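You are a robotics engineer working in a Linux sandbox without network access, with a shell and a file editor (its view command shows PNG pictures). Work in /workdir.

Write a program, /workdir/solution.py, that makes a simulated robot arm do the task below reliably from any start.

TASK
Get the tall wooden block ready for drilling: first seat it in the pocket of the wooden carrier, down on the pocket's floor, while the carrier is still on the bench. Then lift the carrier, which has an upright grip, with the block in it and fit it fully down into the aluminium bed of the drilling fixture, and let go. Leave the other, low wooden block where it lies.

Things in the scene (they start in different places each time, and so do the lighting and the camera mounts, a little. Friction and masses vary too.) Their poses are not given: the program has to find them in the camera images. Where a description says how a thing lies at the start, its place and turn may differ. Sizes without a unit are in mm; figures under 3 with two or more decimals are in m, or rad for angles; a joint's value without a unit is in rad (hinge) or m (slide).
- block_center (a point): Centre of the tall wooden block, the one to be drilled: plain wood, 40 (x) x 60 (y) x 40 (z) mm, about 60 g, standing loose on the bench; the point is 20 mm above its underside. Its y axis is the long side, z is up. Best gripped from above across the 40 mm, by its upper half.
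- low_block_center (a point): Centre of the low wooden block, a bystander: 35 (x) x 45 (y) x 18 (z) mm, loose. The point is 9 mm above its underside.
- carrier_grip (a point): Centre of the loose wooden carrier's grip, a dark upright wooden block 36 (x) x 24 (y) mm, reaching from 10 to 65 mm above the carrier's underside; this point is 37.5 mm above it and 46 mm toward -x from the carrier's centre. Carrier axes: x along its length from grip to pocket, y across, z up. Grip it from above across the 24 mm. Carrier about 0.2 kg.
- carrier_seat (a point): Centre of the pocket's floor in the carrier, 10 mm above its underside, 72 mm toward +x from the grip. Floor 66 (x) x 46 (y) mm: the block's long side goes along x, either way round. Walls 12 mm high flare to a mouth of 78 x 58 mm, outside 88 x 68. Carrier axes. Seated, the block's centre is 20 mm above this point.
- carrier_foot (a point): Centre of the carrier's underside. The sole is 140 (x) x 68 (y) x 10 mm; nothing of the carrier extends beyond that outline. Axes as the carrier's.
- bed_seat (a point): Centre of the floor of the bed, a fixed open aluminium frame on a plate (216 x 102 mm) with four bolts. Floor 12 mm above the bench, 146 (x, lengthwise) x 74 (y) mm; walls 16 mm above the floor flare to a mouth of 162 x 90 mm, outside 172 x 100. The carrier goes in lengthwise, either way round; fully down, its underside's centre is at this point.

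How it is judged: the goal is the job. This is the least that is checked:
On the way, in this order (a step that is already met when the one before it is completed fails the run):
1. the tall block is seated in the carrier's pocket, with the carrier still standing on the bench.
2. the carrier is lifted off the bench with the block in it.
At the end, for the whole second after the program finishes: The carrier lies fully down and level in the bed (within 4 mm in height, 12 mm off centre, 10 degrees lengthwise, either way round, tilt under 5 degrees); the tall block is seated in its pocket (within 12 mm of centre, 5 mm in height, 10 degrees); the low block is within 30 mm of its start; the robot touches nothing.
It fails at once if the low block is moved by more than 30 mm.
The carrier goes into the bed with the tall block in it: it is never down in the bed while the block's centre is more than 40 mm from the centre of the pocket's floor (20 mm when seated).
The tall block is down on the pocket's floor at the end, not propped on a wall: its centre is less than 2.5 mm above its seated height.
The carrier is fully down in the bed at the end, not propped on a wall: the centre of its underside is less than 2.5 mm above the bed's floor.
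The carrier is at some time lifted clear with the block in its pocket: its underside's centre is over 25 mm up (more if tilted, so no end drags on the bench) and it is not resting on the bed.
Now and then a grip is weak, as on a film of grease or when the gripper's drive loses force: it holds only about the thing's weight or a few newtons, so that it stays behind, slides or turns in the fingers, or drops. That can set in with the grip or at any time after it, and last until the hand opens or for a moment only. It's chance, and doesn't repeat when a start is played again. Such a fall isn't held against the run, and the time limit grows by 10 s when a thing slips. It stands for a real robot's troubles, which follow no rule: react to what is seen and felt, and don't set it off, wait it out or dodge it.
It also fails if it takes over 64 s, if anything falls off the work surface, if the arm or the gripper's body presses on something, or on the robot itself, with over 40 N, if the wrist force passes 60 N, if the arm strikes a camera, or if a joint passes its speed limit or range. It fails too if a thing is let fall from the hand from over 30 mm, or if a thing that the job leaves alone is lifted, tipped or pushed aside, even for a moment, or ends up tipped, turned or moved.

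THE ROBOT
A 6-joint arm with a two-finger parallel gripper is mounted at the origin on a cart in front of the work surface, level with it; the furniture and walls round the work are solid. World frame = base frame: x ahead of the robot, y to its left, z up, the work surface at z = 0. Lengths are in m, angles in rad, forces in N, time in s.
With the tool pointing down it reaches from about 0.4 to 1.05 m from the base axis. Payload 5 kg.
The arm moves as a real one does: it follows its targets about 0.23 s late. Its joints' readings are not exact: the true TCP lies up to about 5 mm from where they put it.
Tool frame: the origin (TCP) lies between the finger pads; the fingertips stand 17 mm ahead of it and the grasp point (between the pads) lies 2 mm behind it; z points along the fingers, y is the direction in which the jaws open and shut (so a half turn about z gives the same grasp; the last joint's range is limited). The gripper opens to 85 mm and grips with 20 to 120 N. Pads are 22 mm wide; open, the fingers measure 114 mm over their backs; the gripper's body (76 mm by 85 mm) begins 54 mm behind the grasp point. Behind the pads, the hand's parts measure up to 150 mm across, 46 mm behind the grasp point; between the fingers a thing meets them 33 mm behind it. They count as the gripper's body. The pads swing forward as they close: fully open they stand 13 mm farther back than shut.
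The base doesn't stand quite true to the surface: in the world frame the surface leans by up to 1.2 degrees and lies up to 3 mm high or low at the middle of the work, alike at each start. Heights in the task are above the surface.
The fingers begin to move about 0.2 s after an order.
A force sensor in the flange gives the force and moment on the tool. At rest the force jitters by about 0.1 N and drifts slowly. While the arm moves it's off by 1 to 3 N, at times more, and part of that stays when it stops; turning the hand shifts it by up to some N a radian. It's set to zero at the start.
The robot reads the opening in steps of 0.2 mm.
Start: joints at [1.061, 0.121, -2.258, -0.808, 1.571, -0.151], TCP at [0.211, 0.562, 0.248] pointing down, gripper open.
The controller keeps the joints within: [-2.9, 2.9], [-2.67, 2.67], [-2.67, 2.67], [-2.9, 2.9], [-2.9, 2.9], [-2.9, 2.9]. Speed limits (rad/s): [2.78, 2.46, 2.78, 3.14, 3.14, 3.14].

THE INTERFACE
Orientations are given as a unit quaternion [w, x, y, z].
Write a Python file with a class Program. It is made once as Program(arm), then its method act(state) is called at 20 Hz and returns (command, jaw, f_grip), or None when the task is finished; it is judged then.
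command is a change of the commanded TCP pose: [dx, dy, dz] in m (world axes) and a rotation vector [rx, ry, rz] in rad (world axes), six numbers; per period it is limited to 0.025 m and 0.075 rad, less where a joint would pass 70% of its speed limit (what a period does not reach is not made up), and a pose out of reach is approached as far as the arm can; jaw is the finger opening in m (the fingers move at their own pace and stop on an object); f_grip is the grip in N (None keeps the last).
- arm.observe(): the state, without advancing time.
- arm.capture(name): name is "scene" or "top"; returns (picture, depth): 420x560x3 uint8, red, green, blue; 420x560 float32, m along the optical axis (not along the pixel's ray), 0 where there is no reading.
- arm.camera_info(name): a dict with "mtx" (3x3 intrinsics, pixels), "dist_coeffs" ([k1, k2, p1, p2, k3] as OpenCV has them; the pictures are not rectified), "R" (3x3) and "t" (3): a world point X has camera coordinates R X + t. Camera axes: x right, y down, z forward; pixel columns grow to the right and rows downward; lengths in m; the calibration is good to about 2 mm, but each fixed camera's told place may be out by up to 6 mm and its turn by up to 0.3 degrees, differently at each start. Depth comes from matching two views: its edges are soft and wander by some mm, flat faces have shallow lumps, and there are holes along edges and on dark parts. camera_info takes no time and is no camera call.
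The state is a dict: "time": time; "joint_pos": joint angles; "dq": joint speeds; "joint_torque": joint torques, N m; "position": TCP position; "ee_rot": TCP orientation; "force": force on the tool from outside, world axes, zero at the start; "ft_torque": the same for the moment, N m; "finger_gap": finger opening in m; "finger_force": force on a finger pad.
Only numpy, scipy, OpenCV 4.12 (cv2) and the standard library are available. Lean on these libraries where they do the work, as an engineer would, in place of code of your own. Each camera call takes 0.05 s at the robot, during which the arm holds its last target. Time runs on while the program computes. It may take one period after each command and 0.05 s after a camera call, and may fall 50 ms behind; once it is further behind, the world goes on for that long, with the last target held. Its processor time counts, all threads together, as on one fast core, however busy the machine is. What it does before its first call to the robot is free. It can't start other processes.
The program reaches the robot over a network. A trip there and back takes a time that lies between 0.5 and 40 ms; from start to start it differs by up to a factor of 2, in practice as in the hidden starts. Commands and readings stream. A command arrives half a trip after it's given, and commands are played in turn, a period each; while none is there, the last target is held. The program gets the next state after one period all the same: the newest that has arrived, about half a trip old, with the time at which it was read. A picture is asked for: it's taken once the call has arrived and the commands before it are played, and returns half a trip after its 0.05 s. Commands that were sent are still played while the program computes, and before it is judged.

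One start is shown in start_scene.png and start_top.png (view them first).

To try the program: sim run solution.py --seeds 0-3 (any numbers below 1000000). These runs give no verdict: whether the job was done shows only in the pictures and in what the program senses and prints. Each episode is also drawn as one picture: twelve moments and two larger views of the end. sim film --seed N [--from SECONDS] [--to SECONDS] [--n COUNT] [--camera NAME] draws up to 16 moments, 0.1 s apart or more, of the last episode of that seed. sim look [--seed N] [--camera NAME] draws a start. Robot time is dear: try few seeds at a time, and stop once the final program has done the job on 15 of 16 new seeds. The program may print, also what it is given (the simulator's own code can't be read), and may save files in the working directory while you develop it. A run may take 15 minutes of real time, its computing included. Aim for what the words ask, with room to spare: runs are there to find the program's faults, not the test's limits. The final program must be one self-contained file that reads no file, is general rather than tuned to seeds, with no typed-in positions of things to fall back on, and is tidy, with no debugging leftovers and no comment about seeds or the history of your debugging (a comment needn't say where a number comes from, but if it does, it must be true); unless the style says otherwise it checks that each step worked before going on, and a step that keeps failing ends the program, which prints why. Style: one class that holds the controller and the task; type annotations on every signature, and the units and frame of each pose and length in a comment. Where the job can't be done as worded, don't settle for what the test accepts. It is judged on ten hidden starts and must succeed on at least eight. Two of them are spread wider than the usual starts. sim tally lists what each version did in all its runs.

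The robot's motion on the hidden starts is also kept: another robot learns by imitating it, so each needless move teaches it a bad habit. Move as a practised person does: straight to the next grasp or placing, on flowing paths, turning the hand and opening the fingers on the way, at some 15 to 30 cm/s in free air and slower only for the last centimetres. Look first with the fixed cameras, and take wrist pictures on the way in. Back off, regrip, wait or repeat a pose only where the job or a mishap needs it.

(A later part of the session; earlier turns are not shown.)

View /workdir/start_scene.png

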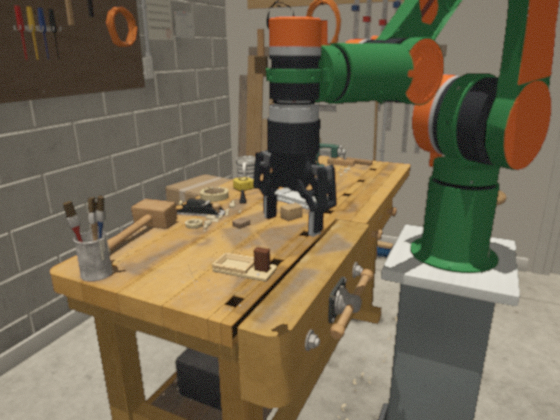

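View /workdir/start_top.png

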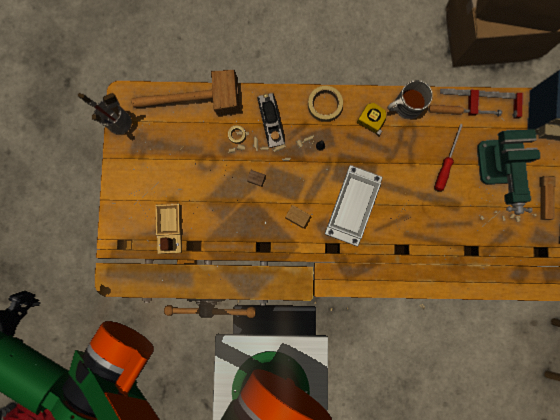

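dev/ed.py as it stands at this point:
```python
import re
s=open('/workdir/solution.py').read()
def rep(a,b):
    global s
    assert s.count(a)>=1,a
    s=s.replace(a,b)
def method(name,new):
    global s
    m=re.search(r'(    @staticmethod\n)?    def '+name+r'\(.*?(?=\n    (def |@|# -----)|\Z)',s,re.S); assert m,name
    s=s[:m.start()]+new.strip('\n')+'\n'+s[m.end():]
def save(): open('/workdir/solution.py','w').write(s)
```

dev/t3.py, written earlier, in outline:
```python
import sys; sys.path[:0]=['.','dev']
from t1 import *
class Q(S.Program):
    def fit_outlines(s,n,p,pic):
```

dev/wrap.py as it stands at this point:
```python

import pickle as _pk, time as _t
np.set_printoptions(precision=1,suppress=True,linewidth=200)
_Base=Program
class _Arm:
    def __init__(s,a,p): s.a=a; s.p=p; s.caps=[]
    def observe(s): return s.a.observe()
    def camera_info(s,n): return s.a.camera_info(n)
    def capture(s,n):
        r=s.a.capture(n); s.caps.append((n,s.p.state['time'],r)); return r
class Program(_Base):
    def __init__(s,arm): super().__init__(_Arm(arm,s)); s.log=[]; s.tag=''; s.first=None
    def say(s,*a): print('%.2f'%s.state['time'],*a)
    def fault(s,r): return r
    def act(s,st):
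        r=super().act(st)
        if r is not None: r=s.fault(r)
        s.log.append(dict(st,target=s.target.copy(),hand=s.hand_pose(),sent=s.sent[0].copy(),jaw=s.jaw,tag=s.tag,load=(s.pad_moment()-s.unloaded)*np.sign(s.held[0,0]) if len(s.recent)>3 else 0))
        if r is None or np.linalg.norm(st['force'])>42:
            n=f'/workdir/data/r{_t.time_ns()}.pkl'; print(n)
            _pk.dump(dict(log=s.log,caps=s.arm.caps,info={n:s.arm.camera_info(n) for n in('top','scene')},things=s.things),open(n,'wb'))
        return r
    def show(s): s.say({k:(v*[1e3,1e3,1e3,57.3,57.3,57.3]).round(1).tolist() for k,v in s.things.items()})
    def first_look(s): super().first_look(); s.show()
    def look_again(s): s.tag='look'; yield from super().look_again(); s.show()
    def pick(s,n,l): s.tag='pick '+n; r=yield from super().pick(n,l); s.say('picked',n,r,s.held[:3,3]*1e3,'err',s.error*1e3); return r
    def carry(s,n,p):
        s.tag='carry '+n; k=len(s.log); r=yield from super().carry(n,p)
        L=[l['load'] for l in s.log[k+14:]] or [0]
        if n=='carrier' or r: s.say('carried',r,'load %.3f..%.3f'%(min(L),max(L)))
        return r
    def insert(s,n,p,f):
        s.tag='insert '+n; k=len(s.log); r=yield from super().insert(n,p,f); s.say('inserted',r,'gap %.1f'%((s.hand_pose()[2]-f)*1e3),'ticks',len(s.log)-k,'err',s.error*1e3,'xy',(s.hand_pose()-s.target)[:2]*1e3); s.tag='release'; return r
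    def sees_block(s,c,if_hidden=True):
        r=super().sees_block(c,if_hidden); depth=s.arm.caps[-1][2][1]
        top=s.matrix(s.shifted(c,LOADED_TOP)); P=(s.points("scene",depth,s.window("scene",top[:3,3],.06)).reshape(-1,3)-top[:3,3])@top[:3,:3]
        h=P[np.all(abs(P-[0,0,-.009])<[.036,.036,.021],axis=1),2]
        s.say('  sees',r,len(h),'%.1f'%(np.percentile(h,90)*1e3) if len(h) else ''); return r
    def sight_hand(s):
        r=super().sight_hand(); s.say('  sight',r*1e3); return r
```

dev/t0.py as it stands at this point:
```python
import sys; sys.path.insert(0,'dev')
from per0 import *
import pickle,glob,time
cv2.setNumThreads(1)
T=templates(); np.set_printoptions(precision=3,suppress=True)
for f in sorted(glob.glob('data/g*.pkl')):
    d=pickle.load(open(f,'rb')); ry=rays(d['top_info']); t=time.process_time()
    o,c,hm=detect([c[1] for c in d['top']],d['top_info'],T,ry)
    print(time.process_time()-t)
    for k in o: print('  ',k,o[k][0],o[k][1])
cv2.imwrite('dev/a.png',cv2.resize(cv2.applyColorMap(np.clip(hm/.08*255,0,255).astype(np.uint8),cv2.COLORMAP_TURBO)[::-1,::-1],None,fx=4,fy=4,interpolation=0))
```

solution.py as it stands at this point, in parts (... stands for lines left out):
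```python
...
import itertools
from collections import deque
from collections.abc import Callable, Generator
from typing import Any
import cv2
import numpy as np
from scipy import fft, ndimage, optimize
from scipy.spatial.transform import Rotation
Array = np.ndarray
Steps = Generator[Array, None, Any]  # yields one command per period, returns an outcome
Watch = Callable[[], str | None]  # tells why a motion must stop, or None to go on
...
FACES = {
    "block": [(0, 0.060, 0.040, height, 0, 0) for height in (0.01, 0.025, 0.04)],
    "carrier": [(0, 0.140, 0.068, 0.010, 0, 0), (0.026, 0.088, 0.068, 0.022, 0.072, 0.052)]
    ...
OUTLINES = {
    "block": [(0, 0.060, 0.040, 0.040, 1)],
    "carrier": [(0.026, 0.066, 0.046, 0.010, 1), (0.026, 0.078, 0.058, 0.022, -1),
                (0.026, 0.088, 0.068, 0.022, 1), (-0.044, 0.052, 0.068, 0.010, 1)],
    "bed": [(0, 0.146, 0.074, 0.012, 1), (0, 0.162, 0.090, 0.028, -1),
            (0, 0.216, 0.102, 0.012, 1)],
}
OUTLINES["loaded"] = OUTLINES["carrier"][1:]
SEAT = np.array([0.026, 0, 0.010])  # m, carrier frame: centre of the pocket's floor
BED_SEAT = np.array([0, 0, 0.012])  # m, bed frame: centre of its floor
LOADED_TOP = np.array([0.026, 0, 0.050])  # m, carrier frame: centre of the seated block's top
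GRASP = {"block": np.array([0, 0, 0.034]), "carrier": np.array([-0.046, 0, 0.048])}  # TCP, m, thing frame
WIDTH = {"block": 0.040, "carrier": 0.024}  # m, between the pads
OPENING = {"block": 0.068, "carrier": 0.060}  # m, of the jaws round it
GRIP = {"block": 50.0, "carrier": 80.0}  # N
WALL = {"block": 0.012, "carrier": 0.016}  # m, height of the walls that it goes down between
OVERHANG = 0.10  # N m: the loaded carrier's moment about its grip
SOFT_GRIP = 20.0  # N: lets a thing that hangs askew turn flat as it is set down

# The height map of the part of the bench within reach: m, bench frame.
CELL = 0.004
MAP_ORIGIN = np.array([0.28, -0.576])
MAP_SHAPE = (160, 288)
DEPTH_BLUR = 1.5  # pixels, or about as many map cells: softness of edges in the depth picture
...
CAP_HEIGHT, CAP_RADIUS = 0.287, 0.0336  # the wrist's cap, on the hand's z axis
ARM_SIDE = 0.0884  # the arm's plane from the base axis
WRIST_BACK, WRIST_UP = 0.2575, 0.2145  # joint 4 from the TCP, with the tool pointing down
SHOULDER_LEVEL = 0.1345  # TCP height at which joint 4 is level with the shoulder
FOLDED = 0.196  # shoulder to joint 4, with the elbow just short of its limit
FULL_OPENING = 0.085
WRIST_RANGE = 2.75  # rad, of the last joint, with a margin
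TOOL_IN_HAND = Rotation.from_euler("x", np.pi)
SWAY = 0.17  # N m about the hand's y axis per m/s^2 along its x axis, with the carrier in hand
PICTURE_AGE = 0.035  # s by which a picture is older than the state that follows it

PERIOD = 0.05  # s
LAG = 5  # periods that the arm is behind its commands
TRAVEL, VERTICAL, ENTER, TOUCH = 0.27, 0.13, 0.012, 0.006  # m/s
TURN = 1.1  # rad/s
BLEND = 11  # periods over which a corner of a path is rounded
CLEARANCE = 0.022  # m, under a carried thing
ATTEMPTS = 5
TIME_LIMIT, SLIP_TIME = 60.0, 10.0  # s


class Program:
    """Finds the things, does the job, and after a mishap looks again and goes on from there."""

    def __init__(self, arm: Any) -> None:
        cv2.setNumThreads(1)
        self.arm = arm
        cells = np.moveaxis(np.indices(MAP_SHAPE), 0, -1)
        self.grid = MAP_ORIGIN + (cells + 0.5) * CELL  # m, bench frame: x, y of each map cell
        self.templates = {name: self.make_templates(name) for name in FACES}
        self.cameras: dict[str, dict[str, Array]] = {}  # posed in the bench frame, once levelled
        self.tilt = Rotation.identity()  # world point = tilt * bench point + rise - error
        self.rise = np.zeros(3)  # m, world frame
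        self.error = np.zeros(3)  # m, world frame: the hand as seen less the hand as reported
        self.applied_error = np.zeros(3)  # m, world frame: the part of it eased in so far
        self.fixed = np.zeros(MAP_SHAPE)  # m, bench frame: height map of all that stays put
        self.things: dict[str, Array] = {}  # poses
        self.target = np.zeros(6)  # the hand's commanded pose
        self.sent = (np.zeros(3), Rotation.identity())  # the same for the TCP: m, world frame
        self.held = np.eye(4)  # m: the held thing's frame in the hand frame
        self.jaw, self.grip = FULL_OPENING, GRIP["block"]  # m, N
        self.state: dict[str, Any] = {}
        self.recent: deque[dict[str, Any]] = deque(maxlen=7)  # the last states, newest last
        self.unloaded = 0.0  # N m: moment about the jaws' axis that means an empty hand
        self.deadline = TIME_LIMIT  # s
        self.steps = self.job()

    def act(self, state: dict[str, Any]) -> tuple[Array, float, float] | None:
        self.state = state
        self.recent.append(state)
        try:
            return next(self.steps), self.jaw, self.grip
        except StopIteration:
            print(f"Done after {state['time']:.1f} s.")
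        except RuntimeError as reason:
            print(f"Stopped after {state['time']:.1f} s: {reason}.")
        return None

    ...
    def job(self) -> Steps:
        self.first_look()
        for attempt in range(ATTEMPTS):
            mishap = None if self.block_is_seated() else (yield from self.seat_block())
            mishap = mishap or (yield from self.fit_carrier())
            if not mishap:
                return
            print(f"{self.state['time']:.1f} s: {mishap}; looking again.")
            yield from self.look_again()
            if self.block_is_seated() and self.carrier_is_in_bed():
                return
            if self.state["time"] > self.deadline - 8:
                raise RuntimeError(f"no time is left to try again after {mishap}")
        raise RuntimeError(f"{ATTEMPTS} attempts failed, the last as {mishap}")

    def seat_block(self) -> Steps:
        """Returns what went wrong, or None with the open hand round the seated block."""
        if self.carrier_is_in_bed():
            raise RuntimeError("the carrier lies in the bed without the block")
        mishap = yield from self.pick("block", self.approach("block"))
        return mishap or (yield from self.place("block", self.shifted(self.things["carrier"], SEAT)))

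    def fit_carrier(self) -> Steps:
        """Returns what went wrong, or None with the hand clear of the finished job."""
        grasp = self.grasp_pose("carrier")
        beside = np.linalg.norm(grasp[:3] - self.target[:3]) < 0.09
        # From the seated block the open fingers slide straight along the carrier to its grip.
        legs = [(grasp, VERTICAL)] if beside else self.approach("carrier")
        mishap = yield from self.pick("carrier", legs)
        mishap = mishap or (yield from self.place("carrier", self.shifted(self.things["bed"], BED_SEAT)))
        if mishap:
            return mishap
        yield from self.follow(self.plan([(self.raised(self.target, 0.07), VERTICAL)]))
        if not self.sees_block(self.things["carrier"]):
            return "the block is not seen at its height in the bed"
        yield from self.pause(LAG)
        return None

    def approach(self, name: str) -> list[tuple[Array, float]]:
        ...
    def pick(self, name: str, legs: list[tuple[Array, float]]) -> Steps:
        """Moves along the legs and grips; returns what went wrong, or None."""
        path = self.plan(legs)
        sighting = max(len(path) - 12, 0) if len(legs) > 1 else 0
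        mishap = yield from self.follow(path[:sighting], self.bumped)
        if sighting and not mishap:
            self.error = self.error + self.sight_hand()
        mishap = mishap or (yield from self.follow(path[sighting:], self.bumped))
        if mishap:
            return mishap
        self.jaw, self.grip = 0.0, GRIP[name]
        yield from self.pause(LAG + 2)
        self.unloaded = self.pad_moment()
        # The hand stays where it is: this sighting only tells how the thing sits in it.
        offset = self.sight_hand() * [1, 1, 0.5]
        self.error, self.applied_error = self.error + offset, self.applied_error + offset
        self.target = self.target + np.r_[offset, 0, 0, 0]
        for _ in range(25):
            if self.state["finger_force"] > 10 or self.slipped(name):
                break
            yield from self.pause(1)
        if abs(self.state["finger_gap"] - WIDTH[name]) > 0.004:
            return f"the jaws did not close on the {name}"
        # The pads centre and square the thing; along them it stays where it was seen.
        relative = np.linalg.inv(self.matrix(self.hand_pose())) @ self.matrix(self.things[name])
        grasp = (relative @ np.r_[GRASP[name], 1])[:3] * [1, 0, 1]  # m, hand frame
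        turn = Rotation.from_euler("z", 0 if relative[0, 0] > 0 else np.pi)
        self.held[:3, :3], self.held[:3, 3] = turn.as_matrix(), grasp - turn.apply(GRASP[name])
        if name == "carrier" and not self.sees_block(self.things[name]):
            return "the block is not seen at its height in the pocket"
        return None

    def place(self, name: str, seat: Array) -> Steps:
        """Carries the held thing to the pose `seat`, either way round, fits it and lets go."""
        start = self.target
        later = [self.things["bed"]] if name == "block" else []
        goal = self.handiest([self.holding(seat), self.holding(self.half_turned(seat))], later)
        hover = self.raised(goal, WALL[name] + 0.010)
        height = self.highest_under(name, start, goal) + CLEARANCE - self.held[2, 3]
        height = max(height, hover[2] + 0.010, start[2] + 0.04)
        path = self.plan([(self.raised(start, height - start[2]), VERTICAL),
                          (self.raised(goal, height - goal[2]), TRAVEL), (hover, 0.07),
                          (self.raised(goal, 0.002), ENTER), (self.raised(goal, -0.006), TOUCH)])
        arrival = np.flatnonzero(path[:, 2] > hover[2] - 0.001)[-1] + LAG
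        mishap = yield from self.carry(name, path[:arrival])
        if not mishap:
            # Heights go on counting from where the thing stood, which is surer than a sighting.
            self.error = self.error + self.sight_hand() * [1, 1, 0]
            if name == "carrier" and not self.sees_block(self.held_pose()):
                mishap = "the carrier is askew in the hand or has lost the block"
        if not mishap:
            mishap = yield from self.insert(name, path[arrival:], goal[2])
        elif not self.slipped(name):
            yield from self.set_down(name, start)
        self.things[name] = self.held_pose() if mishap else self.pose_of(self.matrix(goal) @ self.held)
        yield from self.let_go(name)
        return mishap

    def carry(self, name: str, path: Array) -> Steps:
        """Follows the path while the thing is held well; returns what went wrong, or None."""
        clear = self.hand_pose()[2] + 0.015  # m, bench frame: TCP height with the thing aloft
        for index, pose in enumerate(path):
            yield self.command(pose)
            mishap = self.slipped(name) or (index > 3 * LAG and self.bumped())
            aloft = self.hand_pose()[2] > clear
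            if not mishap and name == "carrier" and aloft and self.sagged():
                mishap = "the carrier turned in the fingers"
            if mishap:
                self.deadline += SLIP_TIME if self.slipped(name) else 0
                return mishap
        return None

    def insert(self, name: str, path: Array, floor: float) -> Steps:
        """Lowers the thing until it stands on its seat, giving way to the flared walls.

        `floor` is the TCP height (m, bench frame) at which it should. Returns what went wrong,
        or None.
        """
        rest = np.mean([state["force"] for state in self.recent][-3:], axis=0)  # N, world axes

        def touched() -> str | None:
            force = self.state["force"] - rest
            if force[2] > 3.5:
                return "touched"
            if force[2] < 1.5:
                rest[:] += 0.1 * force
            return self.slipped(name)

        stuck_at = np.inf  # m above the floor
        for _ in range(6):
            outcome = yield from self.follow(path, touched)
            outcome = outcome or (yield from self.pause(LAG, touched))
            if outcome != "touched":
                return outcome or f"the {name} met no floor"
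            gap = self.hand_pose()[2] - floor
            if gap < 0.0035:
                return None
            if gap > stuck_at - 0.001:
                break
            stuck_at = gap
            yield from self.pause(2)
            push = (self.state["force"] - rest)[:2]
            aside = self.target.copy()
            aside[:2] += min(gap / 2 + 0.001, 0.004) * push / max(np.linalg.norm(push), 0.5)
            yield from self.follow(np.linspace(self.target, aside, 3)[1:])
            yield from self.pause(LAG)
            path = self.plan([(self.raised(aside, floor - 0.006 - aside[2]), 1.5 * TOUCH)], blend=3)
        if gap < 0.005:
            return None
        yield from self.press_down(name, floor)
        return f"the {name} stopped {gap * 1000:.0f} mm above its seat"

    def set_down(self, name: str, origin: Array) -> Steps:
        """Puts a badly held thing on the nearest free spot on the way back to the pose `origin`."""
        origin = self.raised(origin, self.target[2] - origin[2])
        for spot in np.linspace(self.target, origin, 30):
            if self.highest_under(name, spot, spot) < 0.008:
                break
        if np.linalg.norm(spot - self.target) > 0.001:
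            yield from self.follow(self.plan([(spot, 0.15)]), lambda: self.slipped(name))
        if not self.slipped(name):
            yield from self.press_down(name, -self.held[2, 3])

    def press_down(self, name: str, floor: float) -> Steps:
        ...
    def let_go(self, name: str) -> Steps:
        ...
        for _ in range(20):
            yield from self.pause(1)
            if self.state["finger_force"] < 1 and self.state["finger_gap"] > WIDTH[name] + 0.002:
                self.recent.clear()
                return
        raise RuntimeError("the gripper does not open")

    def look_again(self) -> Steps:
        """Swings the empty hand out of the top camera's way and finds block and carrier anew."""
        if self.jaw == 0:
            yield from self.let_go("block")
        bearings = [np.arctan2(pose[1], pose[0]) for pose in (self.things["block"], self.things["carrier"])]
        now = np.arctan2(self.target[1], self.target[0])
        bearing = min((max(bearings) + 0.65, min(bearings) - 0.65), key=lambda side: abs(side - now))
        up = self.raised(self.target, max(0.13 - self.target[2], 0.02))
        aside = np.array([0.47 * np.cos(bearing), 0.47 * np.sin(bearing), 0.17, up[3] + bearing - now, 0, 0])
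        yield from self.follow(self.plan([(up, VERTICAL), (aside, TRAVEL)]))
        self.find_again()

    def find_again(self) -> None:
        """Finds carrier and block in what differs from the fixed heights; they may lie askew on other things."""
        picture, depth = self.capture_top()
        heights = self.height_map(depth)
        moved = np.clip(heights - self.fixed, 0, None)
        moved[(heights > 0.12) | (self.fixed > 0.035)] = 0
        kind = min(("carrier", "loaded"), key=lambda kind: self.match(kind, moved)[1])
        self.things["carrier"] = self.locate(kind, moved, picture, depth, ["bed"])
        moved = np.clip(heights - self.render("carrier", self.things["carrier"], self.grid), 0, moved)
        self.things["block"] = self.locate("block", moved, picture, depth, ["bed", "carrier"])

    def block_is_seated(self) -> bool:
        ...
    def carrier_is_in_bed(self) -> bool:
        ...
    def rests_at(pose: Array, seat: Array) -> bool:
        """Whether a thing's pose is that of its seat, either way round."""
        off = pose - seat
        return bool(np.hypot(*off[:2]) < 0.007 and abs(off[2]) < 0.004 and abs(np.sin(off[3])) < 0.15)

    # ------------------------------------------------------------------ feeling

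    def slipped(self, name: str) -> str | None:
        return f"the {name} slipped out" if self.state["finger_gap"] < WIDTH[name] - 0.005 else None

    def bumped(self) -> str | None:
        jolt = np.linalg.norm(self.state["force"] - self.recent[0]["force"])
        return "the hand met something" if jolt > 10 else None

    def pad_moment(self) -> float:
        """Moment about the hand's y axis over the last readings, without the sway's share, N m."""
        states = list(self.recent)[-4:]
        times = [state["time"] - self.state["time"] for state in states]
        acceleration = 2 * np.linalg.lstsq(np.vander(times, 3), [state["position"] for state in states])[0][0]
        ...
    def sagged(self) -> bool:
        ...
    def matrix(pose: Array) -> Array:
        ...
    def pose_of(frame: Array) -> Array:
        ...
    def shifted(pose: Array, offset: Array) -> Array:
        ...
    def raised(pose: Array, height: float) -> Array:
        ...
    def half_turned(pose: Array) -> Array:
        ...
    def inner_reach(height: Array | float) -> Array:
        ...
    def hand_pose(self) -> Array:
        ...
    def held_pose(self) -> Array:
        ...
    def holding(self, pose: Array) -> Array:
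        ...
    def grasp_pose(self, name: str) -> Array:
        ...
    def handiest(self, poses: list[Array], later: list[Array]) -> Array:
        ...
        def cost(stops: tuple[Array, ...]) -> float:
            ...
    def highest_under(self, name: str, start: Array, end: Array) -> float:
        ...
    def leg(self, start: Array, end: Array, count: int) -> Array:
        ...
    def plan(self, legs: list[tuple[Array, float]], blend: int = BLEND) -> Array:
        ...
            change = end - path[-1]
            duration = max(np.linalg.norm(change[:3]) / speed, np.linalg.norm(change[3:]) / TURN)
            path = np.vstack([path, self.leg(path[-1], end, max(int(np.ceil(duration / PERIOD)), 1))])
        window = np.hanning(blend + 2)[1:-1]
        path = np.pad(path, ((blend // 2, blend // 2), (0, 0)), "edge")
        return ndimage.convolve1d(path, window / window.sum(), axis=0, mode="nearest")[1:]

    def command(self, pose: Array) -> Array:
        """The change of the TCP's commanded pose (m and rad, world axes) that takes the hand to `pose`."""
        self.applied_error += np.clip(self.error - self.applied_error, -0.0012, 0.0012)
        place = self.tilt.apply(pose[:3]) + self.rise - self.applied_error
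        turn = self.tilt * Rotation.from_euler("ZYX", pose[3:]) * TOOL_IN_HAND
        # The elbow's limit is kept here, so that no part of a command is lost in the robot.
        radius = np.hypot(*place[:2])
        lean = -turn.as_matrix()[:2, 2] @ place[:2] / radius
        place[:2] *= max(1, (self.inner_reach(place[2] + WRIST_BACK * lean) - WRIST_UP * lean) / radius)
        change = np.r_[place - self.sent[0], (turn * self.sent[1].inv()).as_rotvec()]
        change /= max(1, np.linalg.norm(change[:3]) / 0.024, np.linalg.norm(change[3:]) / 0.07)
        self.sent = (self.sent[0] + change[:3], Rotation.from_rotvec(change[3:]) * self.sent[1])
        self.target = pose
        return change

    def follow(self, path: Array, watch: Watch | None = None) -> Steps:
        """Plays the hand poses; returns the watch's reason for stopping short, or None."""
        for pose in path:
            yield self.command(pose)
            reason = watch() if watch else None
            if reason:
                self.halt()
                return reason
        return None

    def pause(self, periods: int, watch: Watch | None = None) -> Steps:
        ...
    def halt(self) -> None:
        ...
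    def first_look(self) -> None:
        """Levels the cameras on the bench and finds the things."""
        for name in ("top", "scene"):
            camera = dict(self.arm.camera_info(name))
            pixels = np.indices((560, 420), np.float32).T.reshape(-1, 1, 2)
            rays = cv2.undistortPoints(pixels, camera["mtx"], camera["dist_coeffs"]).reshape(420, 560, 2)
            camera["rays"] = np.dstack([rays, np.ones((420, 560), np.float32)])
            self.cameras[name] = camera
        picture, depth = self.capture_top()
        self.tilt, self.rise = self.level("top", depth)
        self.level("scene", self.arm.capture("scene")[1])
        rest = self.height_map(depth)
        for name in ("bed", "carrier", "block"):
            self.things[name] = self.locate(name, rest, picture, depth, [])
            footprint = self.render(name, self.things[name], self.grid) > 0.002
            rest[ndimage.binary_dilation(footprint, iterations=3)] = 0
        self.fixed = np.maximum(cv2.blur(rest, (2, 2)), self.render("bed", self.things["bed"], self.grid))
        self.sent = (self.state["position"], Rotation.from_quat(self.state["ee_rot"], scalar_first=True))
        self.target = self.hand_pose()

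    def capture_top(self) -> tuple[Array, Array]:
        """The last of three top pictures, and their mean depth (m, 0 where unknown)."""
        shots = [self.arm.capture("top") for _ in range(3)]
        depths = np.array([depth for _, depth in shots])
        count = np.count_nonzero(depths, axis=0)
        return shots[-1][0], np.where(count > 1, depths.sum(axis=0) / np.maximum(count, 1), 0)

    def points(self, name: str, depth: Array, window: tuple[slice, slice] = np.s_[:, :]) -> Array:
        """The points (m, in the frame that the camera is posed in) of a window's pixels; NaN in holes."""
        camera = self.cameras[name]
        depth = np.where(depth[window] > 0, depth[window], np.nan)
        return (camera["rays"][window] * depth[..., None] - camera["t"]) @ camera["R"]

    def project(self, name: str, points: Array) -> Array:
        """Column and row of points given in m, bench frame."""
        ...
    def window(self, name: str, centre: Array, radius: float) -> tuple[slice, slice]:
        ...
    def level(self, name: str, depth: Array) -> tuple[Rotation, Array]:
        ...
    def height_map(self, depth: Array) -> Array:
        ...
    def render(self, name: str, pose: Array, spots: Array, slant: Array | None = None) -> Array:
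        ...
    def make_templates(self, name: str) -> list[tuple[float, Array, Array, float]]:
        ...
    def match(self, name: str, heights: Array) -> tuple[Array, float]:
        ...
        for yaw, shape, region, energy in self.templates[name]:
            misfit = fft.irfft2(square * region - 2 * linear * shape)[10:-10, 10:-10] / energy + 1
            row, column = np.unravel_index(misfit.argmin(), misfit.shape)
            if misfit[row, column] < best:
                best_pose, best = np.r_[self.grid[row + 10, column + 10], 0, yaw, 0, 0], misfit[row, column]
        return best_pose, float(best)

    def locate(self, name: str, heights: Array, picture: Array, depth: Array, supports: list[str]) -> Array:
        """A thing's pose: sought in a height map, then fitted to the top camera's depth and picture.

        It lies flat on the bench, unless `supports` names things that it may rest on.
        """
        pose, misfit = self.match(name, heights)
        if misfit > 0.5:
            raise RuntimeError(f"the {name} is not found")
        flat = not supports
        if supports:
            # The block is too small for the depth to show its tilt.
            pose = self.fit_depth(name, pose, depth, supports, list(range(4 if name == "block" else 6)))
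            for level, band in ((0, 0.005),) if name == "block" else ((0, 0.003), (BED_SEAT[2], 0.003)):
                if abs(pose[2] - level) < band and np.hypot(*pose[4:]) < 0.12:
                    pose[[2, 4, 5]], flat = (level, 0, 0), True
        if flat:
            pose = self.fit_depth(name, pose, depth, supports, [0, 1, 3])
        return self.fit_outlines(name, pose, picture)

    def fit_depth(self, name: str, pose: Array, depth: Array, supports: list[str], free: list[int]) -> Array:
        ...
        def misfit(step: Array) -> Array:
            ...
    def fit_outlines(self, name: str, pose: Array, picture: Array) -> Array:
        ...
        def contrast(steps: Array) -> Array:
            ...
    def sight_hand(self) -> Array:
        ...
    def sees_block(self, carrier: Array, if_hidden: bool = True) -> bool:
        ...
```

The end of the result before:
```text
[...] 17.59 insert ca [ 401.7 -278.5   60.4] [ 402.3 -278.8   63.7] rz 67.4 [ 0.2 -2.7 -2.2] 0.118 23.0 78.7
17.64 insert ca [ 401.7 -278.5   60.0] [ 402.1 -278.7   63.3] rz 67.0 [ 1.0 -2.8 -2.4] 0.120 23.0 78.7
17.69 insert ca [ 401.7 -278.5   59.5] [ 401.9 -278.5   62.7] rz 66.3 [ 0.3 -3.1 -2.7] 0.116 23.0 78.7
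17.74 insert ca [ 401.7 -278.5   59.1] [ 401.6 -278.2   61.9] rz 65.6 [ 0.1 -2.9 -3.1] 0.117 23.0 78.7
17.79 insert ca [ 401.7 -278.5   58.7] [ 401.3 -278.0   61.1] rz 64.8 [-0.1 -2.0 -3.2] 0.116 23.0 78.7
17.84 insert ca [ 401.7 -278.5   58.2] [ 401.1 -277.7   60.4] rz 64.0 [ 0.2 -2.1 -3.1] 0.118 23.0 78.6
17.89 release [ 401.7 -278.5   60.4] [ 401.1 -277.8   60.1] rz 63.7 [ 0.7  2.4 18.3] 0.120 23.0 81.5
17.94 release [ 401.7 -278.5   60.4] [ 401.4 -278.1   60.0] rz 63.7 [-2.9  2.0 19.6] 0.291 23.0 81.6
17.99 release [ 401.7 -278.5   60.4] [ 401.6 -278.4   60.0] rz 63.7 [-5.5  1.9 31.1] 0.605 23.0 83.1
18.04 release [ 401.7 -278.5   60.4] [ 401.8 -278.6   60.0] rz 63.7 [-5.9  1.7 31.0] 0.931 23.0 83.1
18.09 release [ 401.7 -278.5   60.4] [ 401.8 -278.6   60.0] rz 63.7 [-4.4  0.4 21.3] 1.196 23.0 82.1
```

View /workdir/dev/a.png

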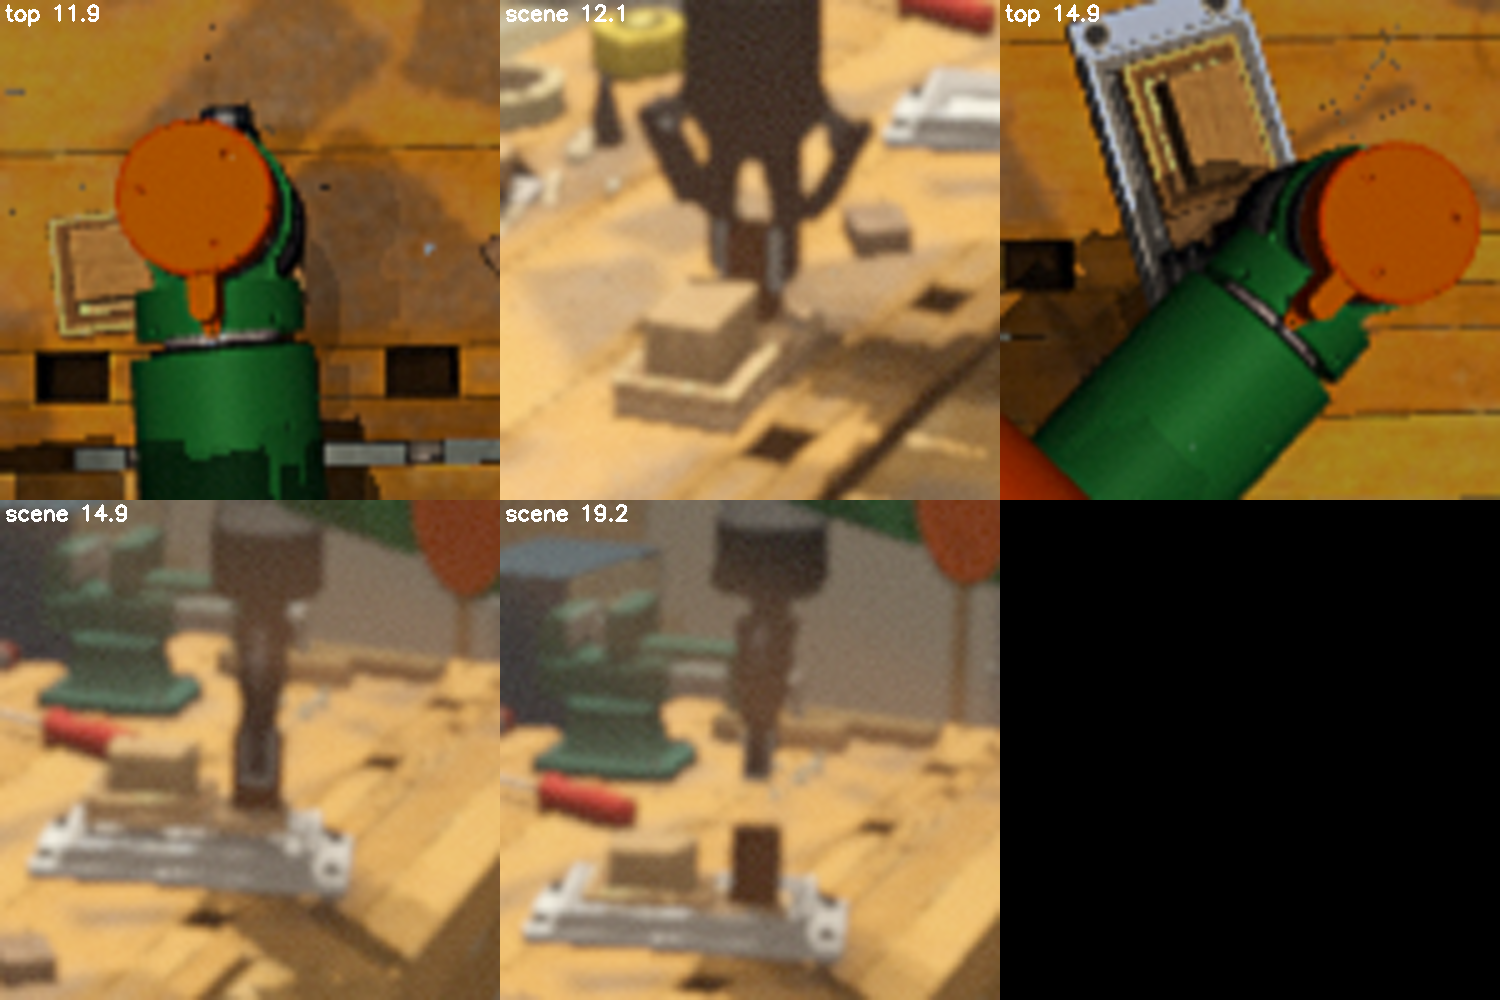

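```bash
cd /workdir; python3 - <<'E'
import sys; sys.path.insert(0,'dev')
from ed import *
rep('0.27, 0.13, 0.012, 0.006  # m/s','0.27, 0.13, 0.010, 0.005  # m/s; a stop on a hard floor takes some 4 N per mm/s')
rep('GRIP = {"block": 50.0','GRIP = {"block": 35.0')
rep('TIME_LIMIT, SLIP_TIME = 60.0, 10.0  # s\n','')
rep('ATTEMPTS = 5','OVERTRAVEL = 0.004  # m, how far below its expected height a floor is felt for\nATTEMPTS = 5')
rep('        self.deadline = TIME_LIMIT  # s\n','        self.weakened = False  # whether the present grip has been felt to give way\n')
rep('''            if self.state["time"] > self.deadline - 8:
                raise RuntimeError(f"no time is left to try again after {mishap}")
''','')
rep('for attempt in range(ATTEMPTS)','for _ in range(ATTEMPTS)')
rep('"the carrier lies in the bed without the block"','"the block is not seated, and must not be lifted with the carrier in the bed"')
rep('''        # The pads centre and square''','''        self.halt()
        self.weakened = False
        # The pads centre and square''')
method('place','''
    def place(self, name: str, seat: Array) -> Steps:
        """Carries the held thing to the pose `seat`, either way round, fits it and lets go.

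        Returns what went wrong, or None.
        """
        start = self.target
        later = [self.things["bed"]] if name == "block" else []
        goal = self.handiest([self.holding(seat), self.holding(self.half_turned(seat))], later)
        hover = self.raised(goal, WALL[name] + 0.007)
        obstacles = self.fixed
        if name == "block":
            obstacles = np.maximum(obstacles, self.render("carrier", self.things["carrier"], self.grid))
        height = self.highest_under(name, start, goal, obstacles) + CLEARANCE - self.held[2, 3]
        height = max(height, hover[2] + 0.013, start[2] + 0.04)
        path = self.plan([(self.raised(start, height - start[2]), VERTICAL),
                          (self.raised(goal, height - goal[2]), TRAVEL), (hover, 0.07),
                          (self.raised(goal, 0.002), ENTER), (self.raised(goal, -OVERTRAVEL), TOUCH)])
        arrival = np.flatnonzero(path[:, 2] > hover[2] - 0.001)[-1] + LAG
        mishap = yield from self.carry(name, path[:arrival])
        if mishap:
            yield from self.set_down(name, start, goal)
        else:
            # Heights go on counting from where the thing stood, which is surer than a sighting.
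            self.error = self.error + self.sight_hand() * [1, 1, 0]
            if name == "block" or self.sees_block(self.held_pose()):
                mishap = yield from self.insert(name, path[arrival:], goal[2])
            else:
                mishap = "the carrier is askew in the hand or has lost the block"
                yield from self.follow(self.plan([(self.raised(self.target, 0.025), VERTICAL)]))
                yield from self.set_down(name, start, None)
        self.things[name] = self.held_pose() if mishap else self.pose_of(self.matrix(goal) @ self.held)
        if name == "carrier":
            self.things["block"] = self.shifted(self.things[name], SEAT)
        yield from self.let_go(name)
        return mishap
''')
method('carry','''
    def carry(self, name: str, path: Array) -> Steps:
        """Follows the path while the thing is held well; returns what went wrong, or None."""
        lift_off = self.hand_pose()[2] + 0.015  # m, bench frame: TCP height with the thing aloft

        def lost_hold() -> str | None:
            aloft = self.hand_pose()[2] > lift_off
            mishap = self.slipped(name) or (self.bumped() if aloft else None)
            if not aloft:
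                self.settled = self.state["time"]
            if name == "carrier" and not mishap and (self.weakened or (aloft and self.sagged())):
                return "the carrier turned in the fingers"
            return mishap

        return (yield from self.follow(path, lost_hold))
'''.replace('''            if not aloft:
                self.settled = self.state["time"]
''','').replace("(self.bumped() if aloft else None)","(self.bumped(3) if aloft else None)"))
method('insert','''
    def insert(self, name: str, path: Array, floor: float) -> Steps:
        """Lowers the thing until it stands on its seat, giving way to the flared walls.

        `floor` is the TCP height (m, bench frame) at which it should stand. Returns what went
        wrong, or None.
        """
        rest = np.mean([state["force"] for state in self.recent][-4:], axis=0)  # N, world axes

        def touched() -> str | None:
            force = self.state["force"] - rest
            if force[2] > 2.2:
                return "touched"
            rest[:] += 0.1 * force * (force[2] < 1)
            return self.slipped(name)

        for _ in range(4):
            if self.weakened:  # it may have slid and hang lower
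                path = self.descent(floor - OVERTRAVEL, 1.4 * TOUCH)
            outcome = (yield from self.follow(path, touched)) or (yield from self.pause(LAG, touched))
            if outcome != "touched":
                return outcome or f"the {name} met no floor"
            gap = self.hand_pose()[2] - floor
            if gap < 0.0025:
                break
            yield from self.pause(2)
            force = self.state["force"] - rest
            sideways = np.hypot(*force[:2])
            if sideways > max(0.5 * force[2], 2):  # on a wall, which flares 1 in 2
                aside = self.target + np.r_[min(gap / 2 + 0.001, 0.004) * force[:2] / sideways, np.zeros(4)]
                yield from self.follow(np.linspace(self.target, aside, 3)[1:])
            elif force[2] > 2.2:  # on something level
                break
            yield from self.pause(LAG - 1)
            path = self.descent(floor - OVERTRAVEL, TOUCH)
        # A block that has slid in the fingers stands early, though not as early as on the rim.
        if gap < (0.010 if name == "block" and self.weakened else 0.0045):
            return None
        if name == "carrier":
            yield from self.press_down(name, floor, TOUCH)
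        return f"the {name} stopped {gap * 1000:.0f} mm above its seat"
''')
method('set_down','''
    def set_down(self, name: str, start: Array, goal: Array | None) -> Steps:
        """Puts a badly held thing on the nearest free spot of its way from the hand pose `start`.

        If it may go on toward the hand pose `goal`, the bed counts as free.
        """
        yield from self.pause(LAG, lambda: self.slipped(name))
        if self.slipped(name):
            return
        obstacles, ends = self.fixed, [start]
        if goal is not None:
            obstacles = np.where(self.render("bed", self.things["bed"], self.grid) > 0, 0, obstacles)
            ends.append(goal)
        spots = [spot for end in ends
                 for spot in np.linspace(self.target, self.raised(end, self.target[2] - end[2]), 20)]
        spots.sort(key=lambda spot: np.linalg.norm(spot[:2] - self.target[:2]))
        spot = next((spot for spot in spots if self.highest_under(name, spot, spot, obstacles) < 0.009), spots[0])
        if np.linalg.norm(spot - self.target) > 0.001:
            yield from self.follow(self.plan([(spot, 0.15)]), lambda: self.slipped(name) or self.bumped())
        yield from self.press_down(name, -self.held[2, 3], ENTER)
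''')
method('press_down','''
    def press_down(self, name: str, floor: float, speed: float) -> Steps:
        """Lowers the thing in a soft grip until it stands, at most to TCP height `floor` (m, bench frame)."""
        self.grip = SOFT_GRIP
        yield from self.pause(LAG, lambda: self.slipped(name))
        rest = self.state["force"][2]  # N
        yield from self.follow(self.descent(floor, speed),
                               lambda: "it stands" if self.state["force"][2] > rest + 5 else self.slipped(name))
''')
method('look_again','''
    def look_again(self) -> Steps:
        """Swings the empty hand out of the top camera's way and finds block and carrier anew."""
        if self.jaw == 0:
            yield from self.let_go("block")
        bearings = [np.arctan2(*self.things[name][1::-1]) for name in ("block", "carrier")]
        now = np.arctan2(*self.target[1::-1])
        up = self.raised(self.target, max(0.125 - self.target[2], 0))
        legs = [(up, VERTICAL)]
        for bearing in sorted((max(bearings) + 0.7, min(bearings) - 0.7), key=lambda side: abs(side - now)):
            aside = np.array([0.48 * np.cos(bearing), 0.48 * np.sin(bearing), 0.16, up[3] + bearing - now, 0, 0])
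            yield from self.follow(self.plan(legs + [(aside, TRAVEL)]))
            missing = self.find_again()
            if not missing:
                return
            legs = []
        raise RuntimeError(f"the {missing} is not found from either side")
''')
method('find_again','''
    def find_again(self) -> str | None:
        """Finds carrier and block, which may lie on other things; returns the one not found, if any."""
        picture, depth = self.capture_top()
        heights = self.height_map(depth)
        moved = np.clip(heights - self.fixed, 0, None)
        moved[(heights > 0.12) | (self.fixed > 0.035)] = 0
        kind = min(("carrier", "loaded"), key=lambda kind: self.match(kind, moved)[1])
        carrier = self.locate(kind, moved, picture, depth, ["bed"])
        if carrier is None:
            return "carrier"
        self.things["carrier"] = carrier
        moved = np.clip(heights - self.render("carrier", carrier, self.grid), 0, moved)
        block = self.locate("block", moved, picture, depth, ["bed", "carrier"])
        if block is None:
            return "block"
        self.things["block"] = block
        return None
''')
rep('''            raise RuntimeError(f"the {name} is not found")
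''','''            return None
''')
rep('depth: Array, supports: list[str]) -> Array:\n        """A thing\'s pose: sought','depth: Array,\n               supports: list[str]) -> Array | None:\n        """A thing\'s pose: sought')
rep('''            self.things[name] = self.locate(name, rest, picture, depth, [])
            footprint = self.render(name, self.things[name], self.grid) > 0.002
''','''            pose = self.locate(name, rest, picture, depth, [])
            if pose is None:
                raise RuntimeError(f"the {name} is not found")
            self.things[name] = pose
            footprint = self.render(name, pose, self.grid) > 0.002
''')
method('slipped','''
    def slipped(self, name: str) -> str | None:
        """Tells if the jaws have closed past the thing, and notes a loss of gripping force."""
        forces = [state["finger_force"] for state in self.recent]
        self.weakened |= self.grip > SOFT_GRIP and forces[-1] < 0.5 * min(max(forces), self.grip)
        return f"the {name} slipped out" if self.state["finger_gap"] < WIDTH[name] - 0.005 else None
''')
method('bumped','''
    def bumped(self, periods: int = 6) -> str | None:
        """Tells if the force on the hand has jumped within the last periods."""
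        before = self.recent[max(len(self.recent) - 1 - periods, 0)]
        return "the hand met something" if np.linalg.norm(self.state["force"] - before["force"]) > 8 else None
''')
method('highest_under','''
    def highest_under(self, name: str, start: Array, end: Array, heights: Array) -> float:
        """The highest point of a height map (m) that the held thing passes over between two hand poses."""
        _, length, width, *_ = FACES[name][0]
        corners = np.array([[-1, -1], [-1, 1], [1, 1], [1, -1]]) * [length / 2 + 0.012, width / 2 + 0.012]
        swept = np.zeros(MAP_SHAPE, np.uint8)
        for pose in self.leg(start, end, 1 if start is end else 24):
            frame = self.matrix(pose) @ self.held
            cells = (corners @ frame[:2, :2].T + frame[:2, 3] - MAP_ORIGIN) / CELL
            cv2.fillConvexPoly(swept, cells[:, ::-1].astype(np.int32), 1)
        return float(heights[swept > 0].max(initial=0))
''')
rep('''    def command(self''','''    def descent(self, height: float, speed: float) -> Array:
        """A path straight down to a TCP height (m, bench frame) at `speed` (m/s)."""
        return self.plan([(self.raised(self.target, min(height - self.target[2], 0)), speed)], blend=3)

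    def command(self''')
rep('> -0.009:','> -0.013:')
save()
w=open('dev/wrap.py').read()
w=w.replace("if n=='carrier' or r: s.say('carried',r,","if n=='carrier' or r or s.weakened: s.say('carried',r,'weak',s.weakened,").replace("'ticks',len(s.log)-k,","'ticks',len(s.log)-k,'weak',s.weakened,").replace("r=super().sight_hand(); s.say('  sight',r*1e3); return r","return super().sight_hand()").replace(">42",">48")
open('dev/wrap.py','w').write(w)
E
cat > dev/t4.py <<'E'
import sys; sys.path[:0]=['.','dev']
from t3 import *
class M(S.Program):
    def match(s,n,h):
        p,m=super().match(n,h); g=h.copy(); g[S.ndimage.binary_dilation(s.render(n,p,s.grid)>0,iterations=3)]=0; p2,m2=super().match(n,g); print(n,'%.2f %.2f'%(m,m2),p2[:2]*1e3,end=' | '); return p,m
for f in sorted(glob.glob('data/g*.pkl')):
    d=pickle.load(open(f,'rb')); p=M(Arm(d)); p.state=d['state']; p.first_look(); print()
E
python3 dev/t4.py; mv data/r*.pkl data/old; cat solution.py dev/wrap.py > dev/run.py; sim run dev/run.py --seeds 8-15
```

```text
bed 0.10 0.60 [ 786. -142.] | carrier 0.10 0.35 [750.  14.] | block 0.07 0.17 [786.  14.] | 
bed 0.10 0.68 [ 778. -138.] | carrier 0.08 0.33 [ 474. -138.] | block 0.03 0.23 [778.  26.] | 
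bed 0.07 0.68 [ 790. -162.] | carrier 0.08 0.37 [562.  66.] | block 0.06 0.22 [786.  18.] | 
bed 0.07 0.69 [ 734. -498.] | carrier 0.06 0.27 [662. -62.] | block 0.03 0.19 [790.  18.] | 
bed 0.09 0.71 [ 538. -202.] | carrier 0.07 0.34 [458. 174.] | block 0.05 0.19 [778.  18.] | 
bed 0.06 0.69 [ 786. -170.] | carrier 0.10 0.40 [722. -86.] | block 0.13 0.25 [ 770. -282.] | 
bed 0.08 0.67 [ 782. -142.] | carrier 0.09 0.39 [386.   2.] | block 0.03 0.24 [794.  18.] | 
bed 0.09 0.64 [ 790. -130.] | carrier 0.08 0.32 [650. -50.] | block 0.04 0.24 [ 778. -274.] | 
seed 8: ran (25.17 s, 0.17 s of it while the program computed)
  peaks (forces smoothed over 0.04 s; joint_speed as a share of its limit): {'wrist_N': 17.51, 'joint_speed': 0.24}
  printed:
    0.00 {'bed': [607.5, 325.3, 0.0, 174.1, 0.0, 0.0], 'carrier': [403.0, -232.9, 0.0, 6.2, 0.0, 0.0], 'block': [551.0, -110.5, 0.0, -4.2, 0.0, 0.0]}
    5.02 picked block None [ -1.9   0.  -34.6] err [-0.7 -4.1  3.3]
    The wrist's cap is partly hidden; going on with the last sighting.
    8.93 inserted None gap 0.3 ticks 41 weak False err [-0.7 -4.1  3.3] xy [ 0.1 -0. ]
    10.84   sees True 170 -5.5
    10.84 picked carrier None [ 30.7   0.  -48.4] err [ 0.  -5.2  3.3]
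    14.41 carried None weak False load 0.057..0.110
    14.47   sees True 382 2.9
    20.79 inserted the carrier stopped 5 mm above its seat gap 1.0 ticks 125 weak False err [ 0.5 -4.8  3.3] xy [-0.2 -0.2]
    21.0 s: the carrier stopped 5 mm above its seat; looking again.
    23.59 {'bed': [607.5, 325.3, 0.0, 174.1, 0.0, 0.0], 'carrier': [609.7, 326.5, 12.0, -3.0, 0.0, 0.0], 'block': [634.4, 325.8, 23.4, -3.3, 0.0, 0.0]}
    Done after 23.6 s.
    /workdir/data/r1799217410325626832.pkl
seed 9: ran (20.15 s, 0.22 s of it while the program computed)
  peaks (forces smoothed over 0.04 s; joint_speed as a share of its limit): {'wrist_N': 25.81, 'joint_speed': 0.23}
  printed:
    0.00 {'bed': [472.6, -158.2, 0.0, 18.9, 0.0, 0.0], 'carrier': [615.8, 219.5, 0.0, 206.4, 0.0, 0.0], 'block': [440.0, 66.7, 0.0, 46.1, 0.0, 0.0]}
    4.36 picked block None [ -0.2   0.  -33.3] err [7.2 1.3 2.2]
    8.62 inserted None gap -0.7 ticks 45 weak False err [ 7.4 -0.5  2.2] xy [0.  0.1]
    10.53   sees True 355 -1.5
    10.53 picked carrier None [-46.3   0.  -48.7] err [ 7.7 -0.4  2.4]
    13.35 carried None weak False load 0.061..0.119
    13.41   sees True 143 -9.7
    16.07 inserted the carrier stopped 9 mm above its seat gap 6.1 ticks 52 weak False err [5.8 0.9 2.4] xy [-0.3  0.2]
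    16.3 s: the carrier stopped 9 mm above its seat; looking again.
    18.52 {'bed': [472.6, -158.2, 0.0, 18.9, 0.0, 0.0], 'carrier': [473.1, -159.1, 12.0, 198.9, 0.0, 0.0], 'block': [448.7, -167.8, 23.1, 17.6, 0.0, 0.0]}
    Done after 18.5 s.
    /workdir/data/r1799217409520627136.pkl
seed 10: ran (37.73 s, 0.32 s of it while the program computed)
  peaks (forces smoothed over 0.04 s; joint_speed as a share of its limit): {'wrist_N': 18.03, 'joint_speed': 0.32}
  printed:
    0.00 {'bed': [432.0, 206.3, 0.0, 15.7, 0.0, 0.0], 'carrier': [582.7, -307.5, 0.0, 30.3, 0.0, 0.0], 'block': [541.6, 94.4, 0.0, 45.0, 0.0, 0.0]}
    4.35 picked block None [ -1.3   0.  -34.8] err [ 0.3 -1.3  0. ]
    8.87 inserted None gap 1.4 ticks 36 weak False err [-2.8 -1.2  0. ] xy [0. 0.]
    10.78   sees True 171 -3.8
    10.78 picked carrier None [ 44.6   0.  -46.8] err [-1.6 -1.4 -1.5]
    14.10 carried None weak False load 0.078..0.126
    14.17   sees True 448 1.6
    16.13 inserted the carrier stopped 13 mm above its seat gap 12.4 ticks 38 weak False err [ 0.7 -1.  -1.5] xy [15.7  8. ]
    16.4 s: the carrier stopped 13 mm above its seat; looking again.
    18.53 {'bed': [432.0, 206.3, 0.0, 15.7, 0.0, 0.0], 'carrier': [451.0, 213.9, 22.5, 17.8, -9.0, 2.0], 'block': [466.7, 218.2, 36.9, 19.1, 0.0, 0.0]}
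    21.98 picked block None [ -1.2  -0.  -35.1] err [ 0.9 -0.3 -0.5]
    24.85 inserted the block stopped 6 mm above its seat gap 5.0 ticks 28 weak False err [ 1.8 -0.  -0.5] xy [0.4 0.1]
    25.1 s: the block stopped 6 mm above its seat; looking again.
    27.30 {'bed': [432.0, 206.3, 0.0, 15.7, 0.0, 0.0], 'carrier': [451.0, 213.7, 22.5, 18.1, -8.3, 1.4], 'block': [469.5, 219.4, 36.2, 18.9, 0.0, 0.0]}
    The wrist's cap is not recognised; going on with the last sighting.
    30.89   sees True 385 -1.8
    30.89 picked carrier None [ 31.9  -0.  -46.4] err [ 1.4 -0.4  0.8]
    31.91   sees True 359 0.1
    32.17   sees True 353 -3.0
    32.43   sees True 377 -0.7
    32.54 carried None weak False load 0.057..0.100
    32.61   sees True 394 -0.6
    34.72 inserted None gap 2.9 ticks 41 weak False err [ 0.9 -0.8  0.8] xy [0.6 0.3]
    36.02   sees True 461 -0.0
    Done after 36.3 s.
    /workdir/data/r1799217414437886623.pkl
seed 11: ran (20.05 s, 0.09 s of it while the program computed)
  peaks (forces smoothed over 0.04 s; joint_speed as a share of its limit): {'wrist_N': 12.68, 'joint_speed': 0.26}
  printed:
    0.00 {'bed': [563.7, 277.0, 0.0, 163.2, 0.0, 0.0], 'carrier': [508.0, -322.1, 0.0, 118.4, 0.0, 0.0], 'block': [426.8, -83.2, 0.0, 125.1, 0.0, 0.0]}
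    The wrist's cap is partly hidden; going on with the last sighting.
    4.87 picked block None [ -0.4  -0.  -34.8] err [-5.8 -1.2  1.5]
    9.13 inserted None gap -0.5 ticks 44 weak False err [-7.2 -1.1  1.5] xy [0.1 0. ]
    11.04   sees True 149 -2.2
    11.04 picked carrier None [-45.1   0.  -47.8] err [-8.  -0.6  0.9]
    14.65 carried None weak False load 0.053..0.121
    14.71   sees True 374 1.4
    17.12 inserted None gap 0.8 ticks 47 weak False err [-5.6 -3.4  0.9] xy [0.  0.2]
    18.43   sees True 412 -1.6
    Done after 18.7 s.
    /workdir/data/r1799217401096722641.pkl
seed 12: ran (19.84 s, 0.07 s of it while the program computed)
  peaks (forces smoothed over 0.04 s; joint_speed as a share of its limit): {'wrist_N': 20.15, 'joint_speed': 0.4}
  printed:
    0.00 {'bed': [467.6, -244.4, 0.0, 162.2, 0.0, 0.0], 'carrier': [606.8, 139.2, 0.0, 9.7, 0.0, 0.0], 'block': [555.2, 27.3, 0.0, 71.1, 0.0, 0.0]}
    4.62 picked block None [ -1.2   0.  -34.4] err [ 1.2  1.8 -1.3]
    10.04 inserted None gap -0.7 ticks 45 weak False err [ 1.1  1.1 -1.3] xy [0.  0.2]
    11.96   sees True 337 -1.7
    11.96 picked carrier None [ 45.5  -0.  -47.5] err [ 1.   1.4 -2.2]
    14.68 carried None weak False load 0.065..0.127
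    14.74   sees True 161 -6.3
    16.91 inserted None gap 2.0 ticks 42 weak False err [-3.1  0.8 -2.2] xy [0.  0.1]
    18.21   sees True 184 -4.1
    Done after 18.5 s.
    /workdir/data/r1799217416904190897.pkl
seed 13: ran (21.54 s, 0.08 s of it while the program computed)
  peaks (forces smoothed over 0.04 s; joint_speed as a share of its limit): {'wrist_N': 23.0, 'joint_speed': 0.42}
  printed:
    0.00 {'bed': [570.1, -321.7, 0.0, 157.1, 0.0, 0.0], 'carrier': [429.9, 195.1, 0.0, 146.4, 0.0, 0.0], 'block': [665.8, 38.0, 0.0, 80.4, 0.0, 0.0]}
    4.82 picked block None [ -0.4   0.  -35.4] err [ 3.  -0.4  2.5]
    10.53 inserted None gap 2.1 ticks 34 weak False err [3.7 1.8 2.5] xy [0. 0.]
    12.45   sees True 476 1.9
    12.45 picked carrier None [-46.1   0.  -47.1] err [3.5 0.8 1.3]
    14.82   sees True 223 0.6
    15.78 carried None weak False load 0.073..0.178
    15.85   sees True 161 0.9
    18.61 inserted None gap -1.1 ticks 54 weak False err [ 0.9 -0.9  1.3] xy [0.1 0.1]
    19.91   sees True 147 -1.9
    Done after 20.2 s.
    /workdir/data/r1799217427220881536.pkl
seed 14: ran (19.14 s, 0.07 s of it while the program computed)
  peaks (forces smoothed over 0.04 s; joint_speed as a share of its limit): {'wrist_N': 14.1, 'joint_speed': 0.18}
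  printed:
    0.00 {'bed': [470.0, -181.0, 0.0, 10.3, 0.0, 0.0], 'carrier': [582.2, 186.4, 0.0, 254.7, 0.0, 0.0], 'block': [682.7, 127.6, 0.0, 54.3, 0.0, 0.0]}
    4.55 picked block None [ -0.2   0.  -34.8] err [-3.6  4.   4.7]
    6.15 carried None weak True load -0.017..0.009
    8.81 inserted None gap 0.2 ticks 52 weak True err [-4.   4.1  4.7] xy [0.  0.2]
    10.72   sees True 306 -0.7
    10.72 picked carrier None [-45.9   0.  -47.5] err [-3.2  3.9  3.8]
    11.57   sees True 307 -3.1
    13.59 carried None weak False load 0.067..0.131
    13.66   sees True 222 -3.7
    16.22 inserted None gap 0.1 ticks 50 weak False err [-3.3  5.2  3.8] xy [ 0.2 -0. ]
    17.52   sees True 203 -5.0
    Done after 17.8 s.
    /workdir/data/r1799217425845205442.pkl
seed 15: ran (21.44 s, 0.07 s of it while the program computed)
  peaks (forces smoothed over 0.04 s; joint_speed as a share of its limit): {'wrist_N': 21.35, 'joint_speed': 0.33}
  printed:
    0.00 {'bed': [484.3, 104.4, 0.0, 173.0, 0.0, 0.0], 'carrier': [496.8, -221.8, 0.0, 307.4, 0.0, 0.0], 'block': [409.9, -106.9, 0.0, 97.6, 0.0, 0.0]}
    The wrist's cap is partly hidden; going on with the last sighting.
    4.90 picked block None [  5.4   0.  -35.2] err [0.1 1.7 8.1]
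    11.52 inserted None gap 0.2 ticks 41 weak False err [-1.1  1.3  8.1] xy [0.1 0. ]
    13.38   sees True 49 4.7
    13.38 picked carrier None [ 45.9   0.  -47.1] err [-1.5  1.5  6.7]
    15.74 carried None weak False load 0.055..0.142
    15.81   sees True 350 0.9
    18.52 inserted None gap -0.5 ticks 53 weak False err [-0.4  0.5  6.7] xy [0.1 0. ]
    19.82   sees True 332 1.6
    Done after 20.1 s.
    /workdir/data/r1799217434845244229.pkl
seed 8 drawn, picture: /workdir/pics/film_31_8.png
seed 9 drawn, picture: /workdir/pics/film_31_9.png
seed 10 drawn, picture: /workdir/pics/film_31_10.png
seed 11 drawn, picture: /workdir/pics/film_31_11.png
seed 12 drawn, picture: /workdir/pics/film_31_12.png
seed 13 drawn, picture: /workdir/pics/film_31_13.png
seed 14 drawn, picture: /workdir/pics/film_31_14.png
seed 15 drawn, picture: /workdir/pics/film_31_15.png
8 run
```

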